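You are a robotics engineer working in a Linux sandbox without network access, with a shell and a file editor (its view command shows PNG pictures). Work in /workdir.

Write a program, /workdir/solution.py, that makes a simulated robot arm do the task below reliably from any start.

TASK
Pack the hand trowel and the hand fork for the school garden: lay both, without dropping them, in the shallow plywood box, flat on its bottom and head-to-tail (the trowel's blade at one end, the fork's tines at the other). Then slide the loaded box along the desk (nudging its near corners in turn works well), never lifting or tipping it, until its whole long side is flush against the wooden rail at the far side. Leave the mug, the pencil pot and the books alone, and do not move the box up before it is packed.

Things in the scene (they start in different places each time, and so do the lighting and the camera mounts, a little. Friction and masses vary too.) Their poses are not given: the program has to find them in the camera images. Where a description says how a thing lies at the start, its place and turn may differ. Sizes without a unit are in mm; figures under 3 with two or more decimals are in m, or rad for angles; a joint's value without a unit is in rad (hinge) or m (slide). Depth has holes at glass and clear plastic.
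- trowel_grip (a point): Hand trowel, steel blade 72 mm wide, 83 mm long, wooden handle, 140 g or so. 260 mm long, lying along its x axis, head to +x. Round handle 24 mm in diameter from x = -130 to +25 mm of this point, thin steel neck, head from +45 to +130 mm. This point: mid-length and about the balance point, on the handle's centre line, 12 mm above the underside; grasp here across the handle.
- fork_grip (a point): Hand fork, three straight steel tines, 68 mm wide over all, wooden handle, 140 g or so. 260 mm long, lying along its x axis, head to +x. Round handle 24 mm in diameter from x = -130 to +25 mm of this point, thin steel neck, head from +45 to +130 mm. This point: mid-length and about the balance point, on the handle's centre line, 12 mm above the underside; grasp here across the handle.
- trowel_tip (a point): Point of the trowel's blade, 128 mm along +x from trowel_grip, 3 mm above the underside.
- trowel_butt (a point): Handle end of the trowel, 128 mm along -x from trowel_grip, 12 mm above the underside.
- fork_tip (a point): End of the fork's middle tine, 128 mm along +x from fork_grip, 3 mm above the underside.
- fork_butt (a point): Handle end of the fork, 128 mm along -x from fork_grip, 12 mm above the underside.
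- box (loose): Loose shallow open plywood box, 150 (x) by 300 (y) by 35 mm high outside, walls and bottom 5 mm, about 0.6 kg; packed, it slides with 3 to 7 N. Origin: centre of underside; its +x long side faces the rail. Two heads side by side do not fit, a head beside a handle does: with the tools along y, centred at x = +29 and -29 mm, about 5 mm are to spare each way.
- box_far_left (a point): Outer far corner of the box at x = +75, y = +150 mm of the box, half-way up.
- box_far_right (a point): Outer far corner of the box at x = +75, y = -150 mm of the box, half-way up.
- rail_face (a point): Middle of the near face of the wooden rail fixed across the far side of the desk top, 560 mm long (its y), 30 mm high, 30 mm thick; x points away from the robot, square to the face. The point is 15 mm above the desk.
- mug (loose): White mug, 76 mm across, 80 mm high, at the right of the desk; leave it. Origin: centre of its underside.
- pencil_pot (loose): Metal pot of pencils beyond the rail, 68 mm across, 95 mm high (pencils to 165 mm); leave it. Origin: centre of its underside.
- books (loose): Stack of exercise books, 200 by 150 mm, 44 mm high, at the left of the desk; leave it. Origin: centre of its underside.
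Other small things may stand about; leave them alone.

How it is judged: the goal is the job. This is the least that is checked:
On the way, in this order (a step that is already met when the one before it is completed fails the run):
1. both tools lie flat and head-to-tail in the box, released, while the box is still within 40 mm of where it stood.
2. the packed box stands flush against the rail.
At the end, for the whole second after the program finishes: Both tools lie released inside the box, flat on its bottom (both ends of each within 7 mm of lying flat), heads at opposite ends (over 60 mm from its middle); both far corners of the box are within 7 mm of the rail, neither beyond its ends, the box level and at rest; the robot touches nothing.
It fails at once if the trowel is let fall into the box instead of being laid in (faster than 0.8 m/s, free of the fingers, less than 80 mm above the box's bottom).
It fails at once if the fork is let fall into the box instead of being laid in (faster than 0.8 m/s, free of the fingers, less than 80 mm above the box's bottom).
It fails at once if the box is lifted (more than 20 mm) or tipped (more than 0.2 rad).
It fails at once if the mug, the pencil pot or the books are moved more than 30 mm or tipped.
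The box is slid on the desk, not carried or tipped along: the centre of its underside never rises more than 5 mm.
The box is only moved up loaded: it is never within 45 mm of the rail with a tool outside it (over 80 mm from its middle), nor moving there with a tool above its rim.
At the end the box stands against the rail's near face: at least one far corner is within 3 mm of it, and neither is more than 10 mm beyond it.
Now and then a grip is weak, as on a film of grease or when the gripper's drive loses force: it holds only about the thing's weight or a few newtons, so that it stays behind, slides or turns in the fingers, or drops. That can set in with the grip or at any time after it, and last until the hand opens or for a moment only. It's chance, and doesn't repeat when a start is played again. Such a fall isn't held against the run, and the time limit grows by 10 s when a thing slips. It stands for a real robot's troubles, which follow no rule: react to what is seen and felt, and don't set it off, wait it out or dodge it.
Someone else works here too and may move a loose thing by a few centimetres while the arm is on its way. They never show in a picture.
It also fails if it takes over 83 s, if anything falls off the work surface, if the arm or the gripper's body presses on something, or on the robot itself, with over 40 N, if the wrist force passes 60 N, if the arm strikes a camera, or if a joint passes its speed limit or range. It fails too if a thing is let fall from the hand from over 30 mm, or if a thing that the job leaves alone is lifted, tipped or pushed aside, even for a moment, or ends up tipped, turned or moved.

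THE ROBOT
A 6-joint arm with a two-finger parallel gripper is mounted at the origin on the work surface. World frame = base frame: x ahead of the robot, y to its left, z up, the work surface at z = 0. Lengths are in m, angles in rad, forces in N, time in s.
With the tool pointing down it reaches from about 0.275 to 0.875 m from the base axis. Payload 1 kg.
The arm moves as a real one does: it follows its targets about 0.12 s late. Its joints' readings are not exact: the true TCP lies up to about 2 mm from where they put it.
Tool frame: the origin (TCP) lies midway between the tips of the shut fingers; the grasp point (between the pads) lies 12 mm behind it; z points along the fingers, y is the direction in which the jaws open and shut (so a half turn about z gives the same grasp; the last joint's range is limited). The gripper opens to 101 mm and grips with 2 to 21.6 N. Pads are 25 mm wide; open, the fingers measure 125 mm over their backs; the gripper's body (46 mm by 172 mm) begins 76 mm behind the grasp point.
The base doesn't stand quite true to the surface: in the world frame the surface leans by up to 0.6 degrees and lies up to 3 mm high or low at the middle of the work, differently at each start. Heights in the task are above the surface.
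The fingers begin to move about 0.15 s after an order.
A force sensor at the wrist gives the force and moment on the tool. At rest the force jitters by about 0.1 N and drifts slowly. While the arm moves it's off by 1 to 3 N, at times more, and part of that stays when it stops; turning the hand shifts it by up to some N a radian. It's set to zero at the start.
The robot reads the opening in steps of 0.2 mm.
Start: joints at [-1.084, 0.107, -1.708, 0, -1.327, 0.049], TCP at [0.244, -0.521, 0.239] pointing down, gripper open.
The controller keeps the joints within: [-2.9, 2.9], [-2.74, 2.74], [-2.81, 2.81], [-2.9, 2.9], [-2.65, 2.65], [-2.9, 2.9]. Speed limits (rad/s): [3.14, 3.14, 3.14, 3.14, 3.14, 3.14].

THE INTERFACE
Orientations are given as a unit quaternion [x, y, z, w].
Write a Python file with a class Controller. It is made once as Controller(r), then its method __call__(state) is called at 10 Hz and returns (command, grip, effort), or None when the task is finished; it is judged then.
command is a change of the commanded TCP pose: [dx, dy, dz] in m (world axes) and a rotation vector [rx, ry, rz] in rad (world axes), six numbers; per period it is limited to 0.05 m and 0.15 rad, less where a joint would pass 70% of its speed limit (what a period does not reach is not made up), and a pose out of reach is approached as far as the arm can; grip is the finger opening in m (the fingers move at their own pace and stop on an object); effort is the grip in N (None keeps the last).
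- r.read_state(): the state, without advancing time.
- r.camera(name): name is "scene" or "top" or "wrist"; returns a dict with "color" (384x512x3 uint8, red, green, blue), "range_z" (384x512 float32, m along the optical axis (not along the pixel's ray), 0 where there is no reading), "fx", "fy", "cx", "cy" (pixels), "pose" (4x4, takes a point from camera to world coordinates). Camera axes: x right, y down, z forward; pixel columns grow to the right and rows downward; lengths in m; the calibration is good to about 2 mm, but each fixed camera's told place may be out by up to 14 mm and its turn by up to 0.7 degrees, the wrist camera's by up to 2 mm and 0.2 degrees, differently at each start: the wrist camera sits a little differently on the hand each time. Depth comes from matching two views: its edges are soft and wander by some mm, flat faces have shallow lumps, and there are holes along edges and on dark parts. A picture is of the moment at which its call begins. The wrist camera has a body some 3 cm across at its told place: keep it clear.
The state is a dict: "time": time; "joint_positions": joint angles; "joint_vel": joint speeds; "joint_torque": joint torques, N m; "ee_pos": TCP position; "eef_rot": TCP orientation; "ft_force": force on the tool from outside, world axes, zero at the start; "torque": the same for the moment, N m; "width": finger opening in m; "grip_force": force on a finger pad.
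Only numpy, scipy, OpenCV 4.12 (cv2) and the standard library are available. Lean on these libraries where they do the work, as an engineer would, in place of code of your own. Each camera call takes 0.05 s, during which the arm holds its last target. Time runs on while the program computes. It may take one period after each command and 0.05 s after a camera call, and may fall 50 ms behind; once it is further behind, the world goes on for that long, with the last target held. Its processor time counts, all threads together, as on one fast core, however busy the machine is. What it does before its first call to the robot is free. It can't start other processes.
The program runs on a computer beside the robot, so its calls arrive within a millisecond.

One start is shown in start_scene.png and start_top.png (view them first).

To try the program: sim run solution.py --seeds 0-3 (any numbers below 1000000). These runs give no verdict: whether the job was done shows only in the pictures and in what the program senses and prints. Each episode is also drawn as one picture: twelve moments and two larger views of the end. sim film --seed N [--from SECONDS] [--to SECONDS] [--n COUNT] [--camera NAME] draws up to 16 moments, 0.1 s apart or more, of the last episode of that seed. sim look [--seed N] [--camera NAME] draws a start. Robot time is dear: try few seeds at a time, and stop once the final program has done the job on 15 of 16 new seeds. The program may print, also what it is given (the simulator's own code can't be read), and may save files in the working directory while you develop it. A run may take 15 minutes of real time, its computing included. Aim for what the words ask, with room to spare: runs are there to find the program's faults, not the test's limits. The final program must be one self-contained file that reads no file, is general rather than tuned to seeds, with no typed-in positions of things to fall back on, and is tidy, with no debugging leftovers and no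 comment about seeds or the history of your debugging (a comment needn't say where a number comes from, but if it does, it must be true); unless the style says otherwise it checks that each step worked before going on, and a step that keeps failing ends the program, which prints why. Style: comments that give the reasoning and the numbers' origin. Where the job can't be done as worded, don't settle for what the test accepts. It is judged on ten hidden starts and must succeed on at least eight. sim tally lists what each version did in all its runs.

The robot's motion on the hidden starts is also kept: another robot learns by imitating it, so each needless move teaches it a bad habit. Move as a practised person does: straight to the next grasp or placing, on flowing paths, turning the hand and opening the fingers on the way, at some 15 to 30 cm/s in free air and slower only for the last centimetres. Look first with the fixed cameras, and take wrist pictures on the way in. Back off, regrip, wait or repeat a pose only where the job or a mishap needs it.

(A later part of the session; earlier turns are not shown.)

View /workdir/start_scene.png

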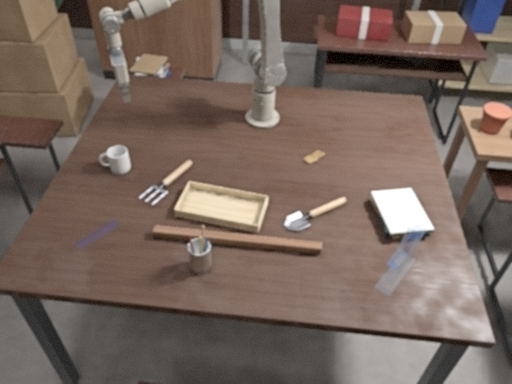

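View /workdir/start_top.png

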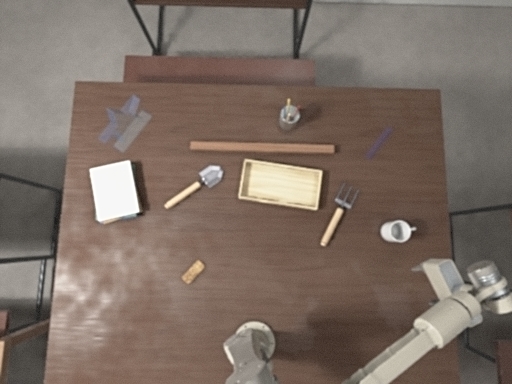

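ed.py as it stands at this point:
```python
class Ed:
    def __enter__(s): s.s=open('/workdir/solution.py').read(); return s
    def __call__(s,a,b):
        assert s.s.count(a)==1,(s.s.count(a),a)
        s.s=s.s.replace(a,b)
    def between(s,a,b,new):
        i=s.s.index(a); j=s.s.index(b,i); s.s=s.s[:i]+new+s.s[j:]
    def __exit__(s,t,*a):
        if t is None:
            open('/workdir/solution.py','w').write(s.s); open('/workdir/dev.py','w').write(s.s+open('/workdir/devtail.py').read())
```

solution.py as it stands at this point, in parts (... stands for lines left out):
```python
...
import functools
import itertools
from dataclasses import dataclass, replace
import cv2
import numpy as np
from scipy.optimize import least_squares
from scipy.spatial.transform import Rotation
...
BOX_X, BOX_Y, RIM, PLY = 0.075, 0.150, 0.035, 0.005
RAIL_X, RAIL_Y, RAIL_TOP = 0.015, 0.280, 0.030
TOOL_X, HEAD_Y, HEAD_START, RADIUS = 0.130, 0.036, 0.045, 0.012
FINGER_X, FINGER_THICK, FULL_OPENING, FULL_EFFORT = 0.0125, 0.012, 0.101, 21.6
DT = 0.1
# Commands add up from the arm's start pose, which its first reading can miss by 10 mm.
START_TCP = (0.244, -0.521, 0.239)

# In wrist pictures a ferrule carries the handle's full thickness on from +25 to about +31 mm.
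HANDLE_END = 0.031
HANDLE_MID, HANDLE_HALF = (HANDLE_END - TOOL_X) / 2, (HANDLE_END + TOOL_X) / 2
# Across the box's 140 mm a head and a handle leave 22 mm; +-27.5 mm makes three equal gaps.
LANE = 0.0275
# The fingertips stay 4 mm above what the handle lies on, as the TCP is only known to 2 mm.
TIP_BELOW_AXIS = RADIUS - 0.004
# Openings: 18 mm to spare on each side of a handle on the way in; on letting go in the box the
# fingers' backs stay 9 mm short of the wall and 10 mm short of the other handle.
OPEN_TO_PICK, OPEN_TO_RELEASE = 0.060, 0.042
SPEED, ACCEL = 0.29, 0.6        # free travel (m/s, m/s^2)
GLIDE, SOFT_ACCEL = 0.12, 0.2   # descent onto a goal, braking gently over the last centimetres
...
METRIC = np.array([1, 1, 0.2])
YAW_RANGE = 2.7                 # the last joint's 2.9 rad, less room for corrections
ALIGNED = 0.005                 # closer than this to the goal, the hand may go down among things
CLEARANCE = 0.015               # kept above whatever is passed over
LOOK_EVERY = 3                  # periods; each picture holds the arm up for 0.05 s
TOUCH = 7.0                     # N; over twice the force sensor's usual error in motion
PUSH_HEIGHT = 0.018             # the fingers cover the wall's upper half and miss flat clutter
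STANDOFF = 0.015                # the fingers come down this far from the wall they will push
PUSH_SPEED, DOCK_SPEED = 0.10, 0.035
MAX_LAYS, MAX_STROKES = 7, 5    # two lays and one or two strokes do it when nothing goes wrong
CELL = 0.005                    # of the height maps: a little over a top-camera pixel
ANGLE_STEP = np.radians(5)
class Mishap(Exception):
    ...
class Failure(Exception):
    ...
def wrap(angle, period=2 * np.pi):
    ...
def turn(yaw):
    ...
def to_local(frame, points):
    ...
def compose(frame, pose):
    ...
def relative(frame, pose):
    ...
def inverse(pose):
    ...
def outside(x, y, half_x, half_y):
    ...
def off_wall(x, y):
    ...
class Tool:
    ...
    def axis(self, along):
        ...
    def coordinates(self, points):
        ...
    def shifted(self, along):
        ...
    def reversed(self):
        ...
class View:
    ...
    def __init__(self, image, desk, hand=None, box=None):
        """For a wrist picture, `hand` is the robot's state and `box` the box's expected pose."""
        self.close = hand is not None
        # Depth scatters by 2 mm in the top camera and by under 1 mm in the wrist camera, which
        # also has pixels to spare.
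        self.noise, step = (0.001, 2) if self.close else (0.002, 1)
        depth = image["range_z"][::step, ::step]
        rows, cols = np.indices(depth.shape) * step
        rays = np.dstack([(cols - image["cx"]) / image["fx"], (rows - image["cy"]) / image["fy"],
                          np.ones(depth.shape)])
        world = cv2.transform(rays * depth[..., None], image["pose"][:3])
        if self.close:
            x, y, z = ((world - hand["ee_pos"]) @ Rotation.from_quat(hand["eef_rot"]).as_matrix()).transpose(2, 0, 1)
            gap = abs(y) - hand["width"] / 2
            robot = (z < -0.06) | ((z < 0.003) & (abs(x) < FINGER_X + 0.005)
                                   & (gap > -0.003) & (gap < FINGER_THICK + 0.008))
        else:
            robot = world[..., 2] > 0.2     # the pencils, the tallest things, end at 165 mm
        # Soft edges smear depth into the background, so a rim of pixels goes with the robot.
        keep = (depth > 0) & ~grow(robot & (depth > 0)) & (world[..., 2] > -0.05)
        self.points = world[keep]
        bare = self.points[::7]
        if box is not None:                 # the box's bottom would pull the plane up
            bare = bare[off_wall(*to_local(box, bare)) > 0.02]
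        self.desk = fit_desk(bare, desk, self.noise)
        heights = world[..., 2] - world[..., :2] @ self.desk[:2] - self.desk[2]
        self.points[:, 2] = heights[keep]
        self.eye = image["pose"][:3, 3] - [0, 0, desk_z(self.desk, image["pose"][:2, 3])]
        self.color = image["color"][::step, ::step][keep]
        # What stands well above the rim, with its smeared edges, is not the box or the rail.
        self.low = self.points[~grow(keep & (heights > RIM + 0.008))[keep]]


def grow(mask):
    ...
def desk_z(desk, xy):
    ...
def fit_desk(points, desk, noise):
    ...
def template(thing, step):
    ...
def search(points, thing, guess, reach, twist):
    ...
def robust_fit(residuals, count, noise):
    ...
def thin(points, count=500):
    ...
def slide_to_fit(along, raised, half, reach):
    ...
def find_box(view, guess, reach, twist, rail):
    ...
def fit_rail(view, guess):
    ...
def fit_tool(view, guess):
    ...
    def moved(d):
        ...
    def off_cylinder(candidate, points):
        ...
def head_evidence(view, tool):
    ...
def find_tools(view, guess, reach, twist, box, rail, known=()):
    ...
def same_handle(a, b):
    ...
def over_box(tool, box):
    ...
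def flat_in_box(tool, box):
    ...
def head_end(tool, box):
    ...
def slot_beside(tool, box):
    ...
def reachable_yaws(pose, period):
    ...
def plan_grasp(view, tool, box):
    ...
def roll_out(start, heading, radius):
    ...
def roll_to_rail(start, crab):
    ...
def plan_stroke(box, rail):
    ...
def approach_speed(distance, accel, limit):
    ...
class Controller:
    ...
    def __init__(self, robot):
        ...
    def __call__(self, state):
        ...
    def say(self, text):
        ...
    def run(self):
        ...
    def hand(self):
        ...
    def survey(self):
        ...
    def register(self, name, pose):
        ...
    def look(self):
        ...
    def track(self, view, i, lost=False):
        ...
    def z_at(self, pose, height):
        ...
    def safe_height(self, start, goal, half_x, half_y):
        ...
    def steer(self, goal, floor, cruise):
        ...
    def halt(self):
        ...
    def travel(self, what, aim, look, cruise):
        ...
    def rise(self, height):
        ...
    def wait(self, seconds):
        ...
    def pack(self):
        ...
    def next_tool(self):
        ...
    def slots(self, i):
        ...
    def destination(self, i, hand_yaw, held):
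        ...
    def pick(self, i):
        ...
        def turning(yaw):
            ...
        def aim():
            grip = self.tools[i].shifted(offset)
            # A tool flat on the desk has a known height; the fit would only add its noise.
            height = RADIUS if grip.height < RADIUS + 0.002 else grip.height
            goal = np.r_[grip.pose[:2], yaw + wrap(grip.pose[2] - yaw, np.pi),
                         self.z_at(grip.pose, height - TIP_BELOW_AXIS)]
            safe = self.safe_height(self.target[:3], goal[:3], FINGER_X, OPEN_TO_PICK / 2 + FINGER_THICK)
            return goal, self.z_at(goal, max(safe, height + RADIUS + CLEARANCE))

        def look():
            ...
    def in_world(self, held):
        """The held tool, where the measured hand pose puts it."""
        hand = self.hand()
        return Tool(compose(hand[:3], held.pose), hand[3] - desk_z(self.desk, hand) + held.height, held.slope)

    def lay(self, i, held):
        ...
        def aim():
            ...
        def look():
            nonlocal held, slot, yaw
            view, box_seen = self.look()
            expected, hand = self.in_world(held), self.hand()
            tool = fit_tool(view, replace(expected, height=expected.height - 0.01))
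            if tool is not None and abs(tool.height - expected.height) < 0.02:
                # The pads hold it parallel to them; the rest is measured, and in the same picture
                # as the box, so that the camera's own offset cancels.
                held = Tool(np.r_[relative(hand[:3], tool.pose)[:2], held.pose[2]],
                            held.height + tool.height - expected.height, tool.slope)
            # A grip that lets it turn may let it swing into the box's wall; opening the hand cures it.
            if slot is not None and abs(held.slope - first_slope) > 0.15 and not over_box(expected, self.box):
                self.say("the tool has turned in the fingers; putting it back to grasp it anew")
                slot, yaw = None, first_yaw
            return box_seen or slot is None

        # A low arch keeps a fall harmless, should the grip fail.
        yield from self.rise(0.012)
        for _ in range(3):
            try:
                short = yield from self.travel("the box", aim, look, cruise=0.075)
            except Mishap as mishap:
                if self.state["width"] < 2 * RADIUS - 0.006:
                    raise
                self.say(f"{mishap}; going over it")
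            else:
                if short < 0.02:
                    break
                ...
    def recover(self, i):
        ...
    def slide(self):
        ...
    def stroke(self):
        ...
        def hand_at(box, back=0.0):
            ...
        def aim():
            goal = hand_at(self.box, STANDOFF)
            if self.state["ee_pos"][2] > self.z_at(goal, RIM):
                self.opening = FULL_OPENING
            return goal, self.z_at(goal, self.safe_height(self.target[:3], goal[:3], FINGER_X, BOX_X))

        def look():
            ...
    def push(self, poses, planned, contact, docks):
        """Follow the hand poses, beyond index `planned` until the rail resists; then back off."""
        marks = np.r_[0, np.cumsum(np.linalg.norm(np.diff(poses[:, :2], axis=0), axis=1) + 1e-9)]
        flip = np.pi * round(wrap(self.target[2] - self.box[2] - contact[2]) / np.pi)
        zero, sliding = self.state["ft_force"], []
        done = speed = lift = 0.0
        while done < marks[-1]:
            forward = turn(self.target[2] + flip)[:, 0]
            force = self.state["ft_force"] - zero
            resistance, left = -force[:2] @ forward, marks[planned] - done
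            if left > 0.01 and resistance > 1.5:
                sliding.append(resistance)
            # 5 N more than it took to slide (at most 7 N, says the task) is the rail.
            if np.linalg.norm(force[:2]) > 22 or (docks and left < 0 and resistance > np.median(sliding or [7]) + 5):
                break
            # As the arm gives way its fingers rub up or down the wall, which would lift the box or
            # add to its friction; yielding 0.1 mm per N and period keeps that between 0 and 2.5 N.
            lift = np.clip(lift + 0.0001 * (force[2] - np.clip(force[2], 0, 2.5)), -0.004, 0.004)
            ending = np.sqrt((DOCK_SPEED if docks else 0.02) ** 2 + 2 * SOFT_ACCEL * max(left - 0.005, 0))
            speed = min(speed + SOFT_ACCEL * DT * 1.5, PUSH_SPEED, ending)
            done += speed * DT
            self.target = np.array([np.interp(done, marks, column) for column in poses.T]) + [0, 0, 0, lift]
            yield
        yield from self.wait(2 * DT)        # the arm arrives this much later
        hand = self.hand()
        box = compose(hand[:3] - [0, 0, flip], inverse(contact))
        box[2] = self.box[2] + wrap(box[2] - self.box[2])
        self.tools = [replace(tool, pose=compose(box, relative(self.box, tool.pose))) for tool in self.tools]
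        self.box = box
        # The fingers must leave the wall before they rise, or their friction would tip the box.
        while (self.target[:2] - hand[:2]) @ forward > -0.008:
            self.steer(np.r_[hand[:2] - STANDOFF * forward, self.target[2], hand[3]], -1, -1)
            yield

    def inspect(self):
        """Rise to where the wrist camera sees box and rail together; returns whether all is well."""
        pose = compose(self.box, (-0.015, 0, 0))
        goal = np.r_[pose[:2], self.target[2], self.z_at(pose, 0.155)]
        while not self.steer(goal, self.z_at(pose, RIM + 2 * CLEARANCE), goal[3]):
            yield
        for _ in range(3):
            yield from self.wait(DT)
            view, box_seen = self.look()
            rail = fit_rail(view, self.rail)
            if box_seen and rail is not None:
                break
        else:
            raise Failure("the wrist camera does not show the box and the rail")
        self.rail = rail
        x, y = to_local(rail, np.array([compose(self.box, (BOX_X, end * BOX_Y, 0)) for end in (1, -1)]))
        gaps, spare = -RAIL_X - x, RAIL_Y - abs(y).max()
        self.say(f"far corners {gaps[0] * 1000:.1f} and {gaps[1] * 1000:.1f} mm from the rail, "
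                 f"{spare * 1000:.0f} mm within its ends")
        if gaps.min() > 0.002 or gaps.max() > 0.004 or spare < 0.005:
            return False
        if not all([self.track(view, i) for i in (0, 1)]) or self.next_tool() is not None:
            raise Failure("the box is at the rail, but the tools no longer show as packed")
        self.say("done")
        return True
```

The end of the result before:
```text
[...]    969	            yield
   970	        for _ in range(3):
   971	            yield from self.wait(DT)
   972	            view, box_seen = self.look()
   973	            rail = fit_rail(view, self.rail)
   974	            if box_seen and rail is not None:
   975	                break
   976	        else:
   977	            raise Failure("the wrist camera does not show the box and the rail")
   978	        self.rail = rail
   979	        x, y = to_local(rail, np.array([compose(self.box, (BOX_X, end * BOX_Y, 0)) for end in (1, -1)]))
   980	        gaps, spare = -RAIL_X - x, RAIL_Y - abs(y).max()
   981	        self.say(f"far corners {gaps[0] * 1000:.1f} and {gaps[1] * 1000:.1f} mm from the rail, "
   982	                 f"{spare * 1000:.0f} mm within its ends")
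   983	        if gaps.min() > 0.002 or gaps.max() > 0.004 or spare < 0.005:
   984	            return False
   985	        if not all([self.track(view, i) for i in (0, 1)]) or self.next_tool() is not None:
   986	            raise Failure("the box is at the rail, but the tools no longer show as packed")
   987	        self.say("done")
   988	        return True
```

```bash
cd /workdir; sed -n 270,742p solution.py
```

```text
                                 3, band / 4)
    if on_end.all():
        return None
    if not (on_end & (abs(x) < BOX_X - 0.02)).sum() > 10:
        # With no end wall in view the guess stands lengthwise, unless the box has clearly moved.
        across, along, yaw = relative(pose, guess)
        if abs(across) > 0.007 or abs(yaw) > 0.04:
            return None
        pose = compose(pose, (0, along, 0))
    # Cut into 20 mm pieces, the fitted wall must stand up, with hardly any ground seen in its place.
    x, y = to_local(pose, view.low)
    off, up = abs(off_wall(x, y)), view.low[:, 2] > 0.013
    piece = np.rint(x / 0.02) * 100 + np.rint(y / 0.02)
    standing = np.unique(piece[up & (off < PLY)])
    missing = np.setdiff1d(piece[~up & (off < 0.001)], standing)
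    return pose if len(standing) >= 9 and len(missing) <= 0.15 * len(standing) else None


def fit_rail(view, guess):
    """Pose of the rail's middle, from its far edge, which a docked box does not blur; or None."""
    pose = guess
    # Points smeared down a hidden face lie on rays that graze the edge above it.
    smear = view.low[abs(view.low[:, 2] - RAIL_TOP / 2) < 0.009]
    edge = view.eye + (smear - view.eye) * ((view.eye[2] - RAIL_TOP) / (view.eye[2] - smear[:, 2]))[:, None]
    for band in (0.018, 0.008):
        x, y = to_local(pose, edge)
        near = (abs(x - RAIL_X) < band) & (abs(y) < RAIL_Y - 0.03)
        if near.sum() < 30 or np.ptp(y[near]) < 0.15:
            return None
        x, y = x[near], y[near]
        offset, yaw = robust_fit(lambda d: x - RAIL_X - d[0] + d[1] * y, 2, view.noise)
        pose = compose(pose, (offset, 0, yaw))
    x, y = to_local(pose, view.low)
    top = abs(x) < RAIL_X / 2
    return compose(pose, (0, slide_to_fit(y[top], view.low[top, 2] > RAIL_TOP - 4 * view.noise, RAIL_Y, 0.05), 0))


def fit_tool(view, guess):
    """The tool whose handle runs within some mm of the guess in plan, at any tilt; or None."""
    along, across = to_local(guess.pose, view.points)
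    strip = view.points[outside(along - HANDLE_MID, across, 0.17, 0.05) < 0]
    along, across = to_local(guess.pose, strip)
    crest = (abs(across) < 0.008) & (abs(along - HANDLE_MID) < HANDLE_HALF) & (strip[:, 2] > guess.height)
    if crest.sum() < 40:
        return None
    # Vote for the tilt: the right one puts most of the crest into one 4 mm band.
    bins = np.arange(0, 0.3, 0.002)
    slopes = np.linspace(-1, 1, 51)
    counts = np.array([np.histogram(strip[crest, 2] - s * along[crest], bins)[0] for s in slopes])
    k, band = np.unravel_index((counts[:, 1:] + counts[:, :-1]).argmax(), (len(slopes), len(bins) - 2))
    tool = Tool(guess.pose, bins[band + 1] - RADIUS + 0.001, slopes[k])

    def moved(d):
        return Tool(compose(tool.pose, (0, d[0], d[1])), tool.height + d[2], tool.slope + d[3])

    def off_cylinder(candidate, points):
        _, across, above = candidate.coordinates(points)
        return np.hypot(across, above / np.hypot(1, candidate.slope)) - RADIUS

    for width in (0.020, 0.013):
        along, across, above = tool.coordinates(strip)
        body = thin(strip[(abs(along - HANDLE_MID) < HANDLE_HALF - 0.008) & (abs(across) < width)
                          & (above > 0.003) & (above < RADIUS + 0.008)])
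        if len(body) < 40:
            return None
        tool = moved(robust_fit(lambda d: off_cylinder(moved(d), body), 4, 2 * view.noise))
        along, across, above = tool.coordinates(strip)
        core = (abs(across) < 0.006) & (above < RADIUS + 0.008)
        raised = above[core] > 0.009 - 3 * view.noise       # over the neck's top, which is at +2 mm
        scale = np.hypot(1, tool.slope)
        shift = slide_to_fit((along[core] - HANDLE_MID) * scale, raised, HANDLE_HALF, 0.08) / scale
        tool = tool.shifted(shift)
    beyond = abs(along - shift - HANDLE_MID) * scale - HANDLE_HALF
    inner = raised[beyond[core] < 0]
    share = 0.75 if view.close else 0.55    # from afar its edges wander by half its width
    solid = len(inner) >= 40 and inner.mean() > share and np.ptp(along[core][raised]) > 0.05
    round_ = np.median(abs(off_cylinder(tool, body))) < 1.25 * view.noise
    ends = raised[beyond[core] > 0.01].sum() < 0.3 * raised.sum()                       # unlike the rail
    flanks = [above[(beyond < 0) & (side * across > 0.02)] > RADIUS / 2 for side in (1, -1)]
    narrow = all(flank.sum() <= 0.75 * len(flank) for flank in flanks)                  # unlike the books
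    return tool if solid and round_ and ends and narrow else None


def head_evidence(view, tool):
    """Share of the head's place that is filled by something raised and as grey as steel."""
    along, across, above = tool.coordinates(view.points)
    zone = (along > HANDLE_END + 0.005) & (along < TOOL_X - 0.02) & (abs(across) < HEAD_Y)
    if zone.sum() < 100:
        return None
    red, _, blue = view.color[zone].T.astype(float)
    # The desk and the wood are clearly less blue than red, and steel is neutral.  So is glare on
    # the desk, but that is too low, and so are the mug and the books, but they are too high.
    return np.mean((blue > 0.92 * red) & (above[zone] > 0.0015 - RADIUS) & (above[zone] < 0.004))


def find_tools(view, guess, reach, twist, box, rail, known=()):
    """Yield tools near the guess, best first, other than the `known` ones."""
    points = view.points
    walls = (abs(off_wall(*to_local(box, points))) < 0.009) & (points[:, 2] < RIM + 0.004)
    bar = (outside(*to_local(rail, points), RAIL_X, RAIL_Y) < 0.01) & (points[:, 2] < RAIL_TOP + 0.008)
    free = ~walls & ~bar
    for other in known:
        along, across, above = other.coordinates(points)
        free &= (outside(along - HANDLE_MID, across, HANDLE_HALF, RADIUS) > 0.004) | (above > RADIUS + 0.005)
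    peaks = search(points[free], "handle", compose(guess, (HANDLE_MID, 0, 0)), reach, twist)
    for middle in itertools.islice(peaks, 3 if view.close else 12):
        tool = fit_tool(view, Tool(compose(middle, (-HANDLE_MID, 0, 0)), RADIUS + 0.003))
        if tool is None or any(same_handle(tool, other) for other in known):
            continue
        ahead, behind = head_evidence(view, tool), head_evidence(view, tool.reversed())
        # An end that is out of view counts as half a sighting of the fork's sparse head.
        if (0.12 if behind is None else behind) > (0.12 if ahead is None else ahead) + (0.12 if view.close else 0):
            tool = tool.reversed()
        known = [*known, tool]
        yield tool


def same_handle(a, b):
    return np.linalg.norm(a.axis([HANDLE_MID]) - b.axis([HANDLE_MID])) < 1.5 * RADIUS


# ---------------------------------------------------------------- planning

def over_box(tool, box):
    """Whether any part of the tool is in the box or on its rim."""
    spine = tool.axis(np.linspace(-TOOL_X, TOOL_X, 14))
    return bool((off_wall(*to_local(box, spine)) < RADIUS).any())


def flat_in_box(tool, box):
    """Both ends inside and within 3.5 mm of lying flat: half of what is allowed."""
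    ends = tool.axis([-TOOL_X, TOOL_X])
    return bool((off_wall(*to_local(box, ends)) < 0.005).all() and (abs(ends[:, 2] - PLY - RADIUS) < 0.0035).all())


def head_end(tool, box):
    """+1 or -1: the end of the box (its y) that the tool's head points to."""
    return np.sign(relative(box, tool.pose)[2])


def slot_beside(tool, box):
    """Pose in the box's frame for a tool to lie head-to-tail beside this one; None if no room."""
    x, _ = to_local(box, tool.axis([-TOOL_X, -HEAD_START, HEAD_START, TOOL_X]))
    side = -np.sign(x.mean())
    # At either end a head lies beside a handle, and the new head must also clear the wall.
    first, last = (side * x).max() + HEAD_Y + RADIUS, BOX_X - PLY - HEAD_Y
    if not flat_in_box(tool, box) or last - first < 0.005:
        return None
    return np.array([side * (first + last) / 2, 0, -head_end(tool, box) * np.pi / 2])


def reachable_yaws(pose, period):
    """The pose's yaw and its repeats, as far as the last joint (zero when radial) reaches."""
    radial = np.arctan2(pose[1], pose[0])
    yaws = radial + wrap(pose[2] - radial, period) + period * np.arange(-1, 2)
    return yaws[abs(yaws - radial) < YAW_RANGE]


def plan_grasp(view, tool, box):
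    """Place along the handle, near the balance point, and opening that keep the fingers clear."""
    around = np.linspace(0, 2 * np.pi, 700)
    rim = np.clip(0.2 * np.c_[np.cos(around), np.sin(around)], [-BOX_X, -BOX_Y], [BOX_X, BOX_Y])
    rim = np.c_[box[:2] + rim @ turn(box[2]).T, np.full(len(rim), RIM)]     # known even where hidden
    along, across, above = tool.coordinates(np.r_[view.points, rim])
    # The handle's own smeared edge reaches 20 mm from its axis.
    in_the_way = (above > 0.002 - TIP_BELOW_AXIS) & (abs(across) > 0.02) & (abs(across) < 0.06)
    along, across = along[in_the_way], abs(across[in_the_way])
    options = []
    for offset in (0, -0.01, 0.01, -0.02, -0.03, -0.05):
        beside = np.sort(np.r_[across[abs(along - offset) < FINGER_X + 0.005], [1] * 5])
        opening = 2 * (beside[4] - FINGER_THICK - 0.005)     # the fifth nearest: not a stray point
        options.append((offset, np.clip(opening, 2 * RADIUS + 0.008, OPEN_TO_PICK)))
    # The first place that leaves 6 mm on each side of the handle, or else the roomiest.
    return max(options, key=lambda option: min(option[1], 2 * RADIUS + 0.012))


def roll_out(start, heading, radius):
    """Box poses, 2 mm apart, as its centre runs along `heading` (its own frame) while it squares up.

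    The poses are in the rail's frame, where square is a yaw of zero.
    """
    travel = np.arange(200) * 0.002
    yaw = np.sign(start[2]) * np.maximum(abs(start[2]) - travel / radius, 0)
    steps = 0.002 * np.c_[np.cos(yaw + heading), np.sin(yaw + heading)]
    return np.c_[start[:2] + np.cumsum(steps, axis=0) - steps, yaw]


def roll_to_rail(start, crab):
    """Box poses up to flush, on an arc that is over 10 mm before the rail is reached."""
    to_go = -RAIL_X - BOX_X - start[0]
    radius = np.clip((to_go - 0.01) / max(abs(np.sin(start[2])), 1e-3), 0.15, 0.26)
    path = roll_out(start, crab, radius)
    return path[:max(np.searchsorted(path[:, 0], -RAIL_X - BOX_X), 2)]


def plan_stroke(box, rail):
    """The next push as (box poses, hand pose in the box's frame, whether it ends at the rail).

    A box that stands on its corners takes an arc of 0.26 m radius if pushed about 40 mm off
    centre, towards the corner that lags.  The hand goes there; with fingers 60 mm to either side
    it still spans the centre, and so can go on straight.  The fingers' friction also allows a
    push up to 0.25 rad askew.  If the box would overhang the rail even so, it is first pushed
    along from its end.
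    """
    start = relative(rail, box)
    room = RAIL_Y - BOX_Y
    crabs = -np.sign(start[1]) * np.linspace(0, 0.25, 6)
    paths = [roll_to_rail(start, crab) for crab in crabs]
    spare = np.array([room - abs(path[-1, 1]) for path in paths])
    k = np.argmax(np.minimum(spare, 0.03))
    docks = spare[k] > 0.015                # three times the error of the rail's ends
    if docks:
        offset = 0.04 * np.clip(start[2] / 0.15, -1, 1) - BOX_X * np.tan(crabs[k])
        path, hand = paths[k], np.array([-BOX_X - FINGER_X, np.clip(offset, -0.042, 0.042), 0])
    else:
        side = np.sign(start[1])
        path = roll_out(start, -side * np.pi / 2, 0.3)
        enough = next((i for i in range(5, len(path)) if side * roll_to_rail(path[i], 0)[-1, 1] < room - 0.035), -1)
        path, hand = path[:enough], np.array([0, side * (BOX_Y + FINGER_X), -side * np.pi / 2])
    return np.array([compose(rail, pose) for pose in path]), hand, docks


def approach_speed(distance, accel, limit):
    """Fastest speed from which braking in whole periods still stops within the distance."""
    half_step = accel * DT / 2
    return min(np.sqrt(2 * accel * distance + half_step ** 2) - half_step, distance / DT, limit)


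# ---------------------------------------------------------------- the job

class Controller:
    """The job is a generator that moves `target`, `opening` on and yields once per period."""

    def __init__(self, robot):
        cv2.setNumThreads(1)                # all threads' time counts
        for thing, step in itertools.product(("box", "rail", "handle"), range(36)):
            template(thing, step)
        self.robot = robot
        self.job = self.run()
        self.state = self.target = None
        self.velocity = np.zeros(4)
        self.opening = FULL_OPENING
        self.desk = np.zeros(3)
        self.box = self.rail = self.obstacles = None
        self.tools, self.homes = [], []     # as last seen, and where they lay at the start
        self.top_poses, self.top_errors = {}, {}

    def __call__(self, state):
        self.state = state
        if self.target is None:
            self.target = np.insert(START_TCP, 2, self.hand()[2])
        before = self.target.copy()
        try:
            next(self.job)
        except StopIteration:
            return None
        except Failure as reason:
            self.say(f"giving up: {reason}")
            return None
        x, y, yaw, z = self.target - before
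        return np.array([x, y, z, 0, 0, yaw]), self.opening, FULL_EFFORT

    def say(self, text):
        print(f"{self.state['time']:5.1f} s  {text}")

    def run(self):
        self.survey()
        yield from self.pack()
        yield from self.slide()

    # -- what is where

    def hand(self):
        """The measured hand pose."""
        x_axis = Rotation.from_quat(self.state["eef_rot"]).as_matrix()[:, 0]
        x, y, z = self.state["ee_pos"]
        return np.array([x, y, np.arctan2(x_axis[1], x_axis[0]), z])

    def survey(self):
        """Find everything with the top camera, over the whole of the arm's reach ahead."""
        middle = np.array([0.575, 0, 0])
        for _ in range(5):
            view = View(self.robot.camera("top"), np.zeros(3))
            rails = (fit_rail(view, pose) for pose in itertools.islice(search(view.low, "rail", middle, 0.4, 0.45), 3))
            self.rail = next((rail for rail in rails if rail is not None), None)
            self.box = None if self.rail is None else find_box(view, middle, 0.4, np.pi / 2, self.rail)
            if self.box is None:
                continue
            self.box[2] = self.rail[2] + wrap(self.box[2] - self.rail[2], np.pi)    # +x faces the rail
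            found = find_tools(view, middle, 0.6, np.pi / 2, self.box, self.rail)
            lying = (tool for tool in found if abs(tool.height - RADIUS) < 0.009)
            self.tools = list(itertools.islice(lying, 2))
            if len(self.tools) == 2:
                break
        else:
            raise Failure("the top camera does not show the rail, the box and both tools")
        self.homes = [tool.pose for tool in self.tools]
        self.top_poses = {"rail": self.rail, "box": self.box, **dict(enumerate(self.homes))}
        # What stands higher than the rim, between the robot's own foot and the end of its reach.
        reach = np.hypot(*view.points[:, :2].T)
        self.obstacles = thin(view.points[(view.points[:, 2] > RIM + 0.005) & (reach > 0.2) & (reach < 1)], 800)

    def register(self, name, pose):
        """Correct the rail by the top camera's error, which each thing shows before it is first touched.

        The median of the three is still right if someone has moved one of the things meanwhile.
        """
        if name not in self.top_errors:
            self.top_errors[name] = (pose - self.top_poses[name])[:2]
            self.rail = self.top_poses["rail"] + np.r_[np.median(list(self.top_errors.values()), axis=0), 0]

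    def look(self):
        """Take a wrist picture and update the desk and the box.  Returns it and whether the box showed."""
        view = View(self.robot.camera("wrist"), self.desk, self.state, self.box)
        self.desk = view.desk
        box = find_box(view, self.box, 0.08, 0.4, self.rail)
        if box is not None:
            self.tools = [replace(tool, pose=compose(box, relative(self.box, tool.pose)))
                          if flat_in_box(tool, self.box) else tool for tool in self.tools]
            self.box = box
        return view, box is not None

    def track(self, view, i, lost=False):
        """Update tool i from the picture; returns whether it showed."""
        other, (reach, twist) = self.tools[1 - i], (0.08, 0.45)
        if lost:
            # It may have fallen anywhere near, and have knocked the other one on its way.
            reach, twist = 0.15, np.pi / 2
            if np.hypot(*(other.pose - self.tools[i].pose)[:2]) < 0.3:
                other = self.tools[1 - i] = next(find_tools(view, other.pose, 0.03, 0.3, self.box, self.rail), other)
        tool = next(find_tools(view, self.tools[i].pose, reach, twist, self.box, self.rail, [other]), None)
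        if tool is not None:
            self.tools[i] = tool
        return tool is not None

    # -- moving

    def z_at(self, pose, height):
        return desk_z(self.desk, pose) + height

    def safe_height(self, start, goal, half_x, half_y):
        """Height at which a rectangle can sweep from one planar pose to another."""
        # 40 mm more all round allow for the top camera's error and for things being moved.
        hit = np.zeros(len(self.obstacles), bool)
        for pose in np.linspace(start, goal, 12):
            hit |= outside(*to_local(pose, self.obstacles), half_x, half_y) < 0.04
        return self.obstacles[hit, 2].max(initial=RIM) + CLEARANCE

    def steer(self, goal, floor, cruise):
        """Move the target one period towards the goal; returns whether it is there.

        The path is an arch: up to the z `floor` before going sideways, on up towards `cruise`,
        and down in a glide timed to pass `floor` just as the sideways travel ends.  It is worked
        out afresh each period, so a goal that a picture has moved only bends it.
        """
        off = (goal[:3] - self.target[:3]) * METRIC
        distance, z = np.linalg.norm(off), self.target[3]
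        wanted = np.zeros(4)
        # The sideways move starts gently, so it may begin while the clearance is still being gained.
        if distance > 0 and (distance < ALIGNED or z > floor - CLEARANCE):
            wanted[:3] = off / distance * approach_speed(distance, ACCEL, SPEED)
        braking = SPEED ** 2 / (2 * ACCEL)
        time_left = (distance + braking) / SPEED if distance > braking else np.sqrt(2 * distance / ACCEL)
        summit = max(floor, goal[3], min(cruise, floor + GLIDE * (time_left - 0.3)))
        if distance < ALIGNED:
            limit = GLIDE if goal[3] < z < floor + 0.02 else 0.7 * SPEED
            wanted[3] = np.sign(goal[3] - z) * approach_speed(abs(goal[3] - z), SOFT_ACCEL, limit)
        elif z < summit:
            wanted[3] = approach_speed(summit - z, ACCEL, 0.7 * SPEED)
        elif self.velocity[3] < 0 or z - max(floor, goal[3]) > 0.7 * GLIDE * time_left:
            wanted[3] = -min((z - max(floor, goal[3])) / max(time_left, DT), 0.7 * SPEED)
        change, most = wanted - self.velocity, 1.25 * ACCEL * DT
        self.velocity[:3] += change[:3] * most / max(np.linalg.norm(change[:3]), most)
        self.velocity[3] += np.clip(change[3], -most, most)
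        self.target += self.velocity * DT / np.r_[METRIC, 1]
        return np.linalg.norm((goal - self.target) * np.r_[METRIC, 1]) < 0.0005

    def halt(self):
        """Stop where the hand really is, which takes the load off whatever it has met."""
        self.target += np.r_[self.hand() - self.target] * [1, 1, 0, 1]
        self.velocity[:] = 0

    def travel(self, what, aim, look, cruise):
        """Go down onto a goal, looking on the way; returns how far above it something was touched.

        `aim()` gives the goal and the z to stay above until over it; `look()` takes a picture
        and says whether it confirmed the goal.  Unconfirmed, the hand rises for a wider view.
        """
        seen, blind = False, 0
        forces = [self.state["ft_force"]]
        for tick in range(120):             # four times the longest travel
            goal, floor = aim()
            above = np.linalg.norm((goal - self.target)[:3] * METRIC) < 3 * ALIGNED
            over_floor = self.state["ee_pos"][2] - floor
            committed = seen and above and over_floor < CLEARANCE       # too late to stop short
            if tick % LOOK_EVERY == 1 and not (committed and over_floor < 0):
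                seen = look() or committed
                blind = blind + 1 if above and not seen else 0
                if blind > 8:
                    raise Failure(f"the wrist camera cannot find {what}")
                goal, floor = aim()
            # The sensor's zero wanders as the hand turns, so compare with the last second.
            if np.linalg.norm(self.state["ft_force"] - np.median(forces[-10:], axis=0)) > TOUCH and tick > 3:
                self.halt()
                if not committed:
                    raise Mishap(f"bumped into something on the way to {what}")
                return self.target[3] - goal[3]
            forces.append(self.state["ft_force"])
            if not seen:
                goal = np.r_[goal[:3], floor + (0.15 if blind > 1 else 0)]
            there = self.steer(goal, floor, self.z_at(goal, cruise))
            yield
            if there and seen:
                return 0.0
        raise Failure(f"the hand does not arrive at {what}")

    def rise(self, height):
        """Start straight up, returning under way once the target has passed the height."""
        z = self.z_at(self.target, height)
        while self.target[3] < z:
            self.steer(np.r_[self.target[:3], z + 0.06], z, z)
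            yield

    def wait(self, seconds):
        self.velocity[:] = 0
        for _ in range(round(seconds / DT)):
            yield

    # -- packing

    def pack(self):
        for _ in range(MAX_LAYS):
            i = self.next_tool()
            if i is None:
                self.say("both tools lie flat and head-to-tail in the box")
                return
            try:
                held = yield from self.pick(i)
                yield from self.lay(i, held)
            except Mishap as mishap:
                self.say(f"{mishap}; trying again")
                yield from self.recover(i)
        if self.next_tool() is not None:
            raise Failure(f"the tools are not packed after {MAX_LAYS} tries")

    def next_tool(self):
        """Index of the tool to move next, or None when the box is packed."""
        a, b = self.tools
        if flat_in_box(a, self.box) and flat_in_box(b, self.box) and head_end(a, self.box) != head_end(b, self.box):
            return None
        # What lies badly in or on the box comes first, from the top down; otherwise the nearest.
        wrong = [i for i in (0, 1) if slot_beside(self.tools[i], self.box) is None] or [0, 1]
        return max(wrong, key=lambda i: self.tools[i].height if over_box(self.tools[i], self.box)
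                   else -np.hypot(*(self.tools[i].pose - self.target[:3])[:2]))

    def slots(self, i):
        """Where tool i may go, in the box's frame; none if the other tool is in the way."""
        other = self.tools[1 - i]
        if over_box(other, self.box):
            slot = slot_beside(other, self.box)
            return [] if slot is None else [slot]
        side = 1 if to_local(self.box, self.tools[i].pose)[0] > 0 else -1
        return [np.array([side * LANE, 0, end * np.pi / 2]) for end in (1, -1)]

    def destination(self, i, hand_yaw, held):
        """Least turning, the slot that needs it (None: back to its start) and the hand's yaw there."""
        options, other = [(np.inf, None, hand_yaw)], self.tools[1 - i]
        for slot in self.slots(i) or [None]:
            place = self.homes[i] if slot is None else compose(self.box, slot)
            # The first tool's direction also settles how far the second must be turned.
            later = 0 if over_box(other, self.box) else abs(wrap(place[2] + np.pi - other.pose[2]))
            yaws = reachable_yaws(compose(place, inverse(held)), np.pi if slot is None else 2 * np.pi)
            options += [(abs(yaw - hand_yaw) + later, slot, yaw) for yaw in yaws]
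```

```bash
cd /workdir; python3 - <<'E'
from ed import Ed
with Ed() as rep:
    rep('''    spine = tool.axis(np.linspace(-TOOL_X, TOOL_X, 14))
    return bool((off_wall(*to_local(box, spine)) < RADIUS).any())
''','''    nearest = off_wall(*to_local(box, tool.axis(np.linspace(-TOOL_X, TOOL_X, 14)))).min()
    # One that lies on the desk may seem to overlap the wall by as much as the top camera's error.
    return nearest < (RADIUS if tool.height > RADIUS + 0.008 else -0.03)
''')
    rep("# Across the box's 140 mm a head and a handle leave 22 mm; +-27.5 mm makes three equal gaps.",
        "# Lanes this far either side of the box's middle leave a head 7 mm to the wall and to a handle.")
    rep("over the neck's top, which is at +2 mm","over the neck's top, at about +2 mm")
    rep("from afar its edges wander by half its width","from afar its edges wander by several mm")
    rep("    beyond = abs(along - shift","    # Accept only what is a handle in every respect.\n    beyond = abs(along - shift")
    rep("        # An end that is out of view counts as half a sighting of the fork's sparse head.\n",
        "        # The fork's sparse head scores 0.2 or more and bare ground 0; an unseen end lies between.\n        # From close by the guess already has a direction, which only clear evidence overturns.\n")
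    rep("# three times the error of the rail's ends","# the rail's ends are known to some 5 mm")
    rep("on an arc that is over 10 mm before the rail is reached","on an arc that ends 10 mm or more short of the rail")
    rep("The job is a generator that moves `target`, `opening` on and yields once per period.","The job is a generator that advances `target` and `opening` and yields once per period.")
    rep("self.target += np.r_[self.hand() - self.target] * [1, 1, 0, 1]","self.target += (self.hand() - self.target) * [1, 1, 0, 1]")
    rep("# four times the longest travel","# about four times the longest travel")
    rep("may let it swing into the box's wall; opening the hand cures it.","may let it swing into the box's wall, so it is set straight first.")
    rep("            return goal, self.z_at(goal, max(safe, height + RADIUS + CLEARANCE))","            high_end = height + TOOL_X * abs(grip.slope) + RADIUS\n            return goal, self.z_at(goal, max(safe, high_end + CLEARANCE))")
    rep("            return goal, self.z_at(goal, self.safe_height(self.target[:3], goal[:3], FINGER_X, BOX_X))",
        "            safe = self.safe_height(self.target[:3], goal[:3], FINGER_X, FULL_OPENING / 2 + FINGER_THICK)\n            return goal, self.z_at(goal, safe)")
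    rep('''            x, y, z = ((world - hand["ee_pos"]) @ Rotation.from_quat(hand["eef_rot"]).as_matrix()).transpose(2, 0, 1)
''','''            # The robot is the gripper's body, over 60 mm behind the TCP, and the two fingers.
            axes = Rotation.from_quat(hand["eef_rot"]).as_matrix()
            x, y, z = np.moveaxis((world - hand["ee_pos"]) @ axes, -1, 0)
''')
    rep("    if on_end.all():\n","    if on_end.all():                        # an end wall alone leaves the box free to slide across\n")
    rep("    if not (on_end & (abs(x) < BOX_X - 0.02)).sum() > 10:","    if (on_end & (abs(x) < BOX_X - 0.02)).sum() <= 10:")
    rep('''        # A low arch keeps a fall harmless, should the grip fail.
        yield from self.rise(0.012)
''','''        # Lift clear, then keep the arch low, so that a fall is short should the grip fail.
        yield from self.rise(0.012)
''')
    rep("                if short < 0.02:\n","                if short < 0.02:            # down, or resting on something well below the rim\n")
    rep("        if gaps.min() > 0.002 or","        # Stricter than the 3 and 7 mm allowed, by the millimetre or two that the fits can be out.\n        if gaps.min() > 0.002 or")
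    rep("        pose = compose(self.box, (-0.015, 0, 0))\n","        # From here the camera, which looks back at the fingers, just takes in the rail's far edge.\n        pose = compose(self.box, (-0.015, 0, 0))\n")
    rep("            # 5 N more than it took to slide (at most 7 N, says the task) is the rail.\n","            # 5 N more than it took to slide (at most 7 N, says the task) is the rail; 22 N is a jam.\n")
    rep("        hand = self.hand()\n        box = compose(hand[:3]","        # The box has moved with the hand; the next picture corrects any slip.\n        hand = self.hand()\n        box = compose(hand[:3]")
E
sed -i 's/(-0.055, w)/(-0.04, w)/' inject2.py; cat dev.py inject2.py > devi.py; sim run devi.py --seeds 29,42
```

```text
seed 29: ran (27.27 s, 0.12 s of it while the program computed)
  peaks (forces smoothed over 0.04 s; joint_speed as a share of its limit): {'wrist_N': 17.28, 'joint_speed': 0.45}
  printed:
      3.2 s  INJECT weak
      6.1 s  the tool slipped out of the fingers; trying again
     16.4 s  INJECT weak
     19.2 s  both tools lie flat and head-to-tail in the box
     25.9 s  far corners 0.3 and -0.7 mm from the rail, 55 mm within its ends
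     25.9 s  done
    run_9056615632.pkl
    tools in box [([-0.0247, -0.0018, 1.5757], 0.0166, -0.001), ([0.0333, -0.001, -1.556], 0.0167, 0.001)] {1: [-0.002, -0.006], 'box': [0.0, 0.003], 0: [-0.001, 0.004]}
seed 42: ran (27.93 s, 0.13 s of it while the program computed)
  peaks (forces smoothed over 0.04 s; joint_speed as a share of its limit): {'wrist_N': 16.83, 'joint_speed': 0.4}
  printed:
      3.7 s  INJECT weak
      4.7 s  the tool slipped out of the fingers; trying again
     15.8 s  the tool has turned in the fingers; putting it back to grasp it anew
     16.0 s  the tool slipped out of the fingers; trying again
     21.5 s  both tools lie flat and head-to-tail in the box
     26.5 s  far corners -0.6 and -0.6 mm from the rail, 35 mm within its ends
     26.5 s  done
    run_9078617211.pkl
    tools in box [([-0.0269, 0.0022, 1.5661], 0.0168, 0.002), ([0.0283, 0.0041, -1.5723], 0.0167, 0.0)] {0: [-0.002, 0.006], 'box': [-0.005, 0.012], 1: [-0.005, 0.007]}
seed 29 drawn, picture: /workdir/pics/film_53_29.png
seed 42 drawn, picture: /workdir/pics/film_53_42.png
2 run
```

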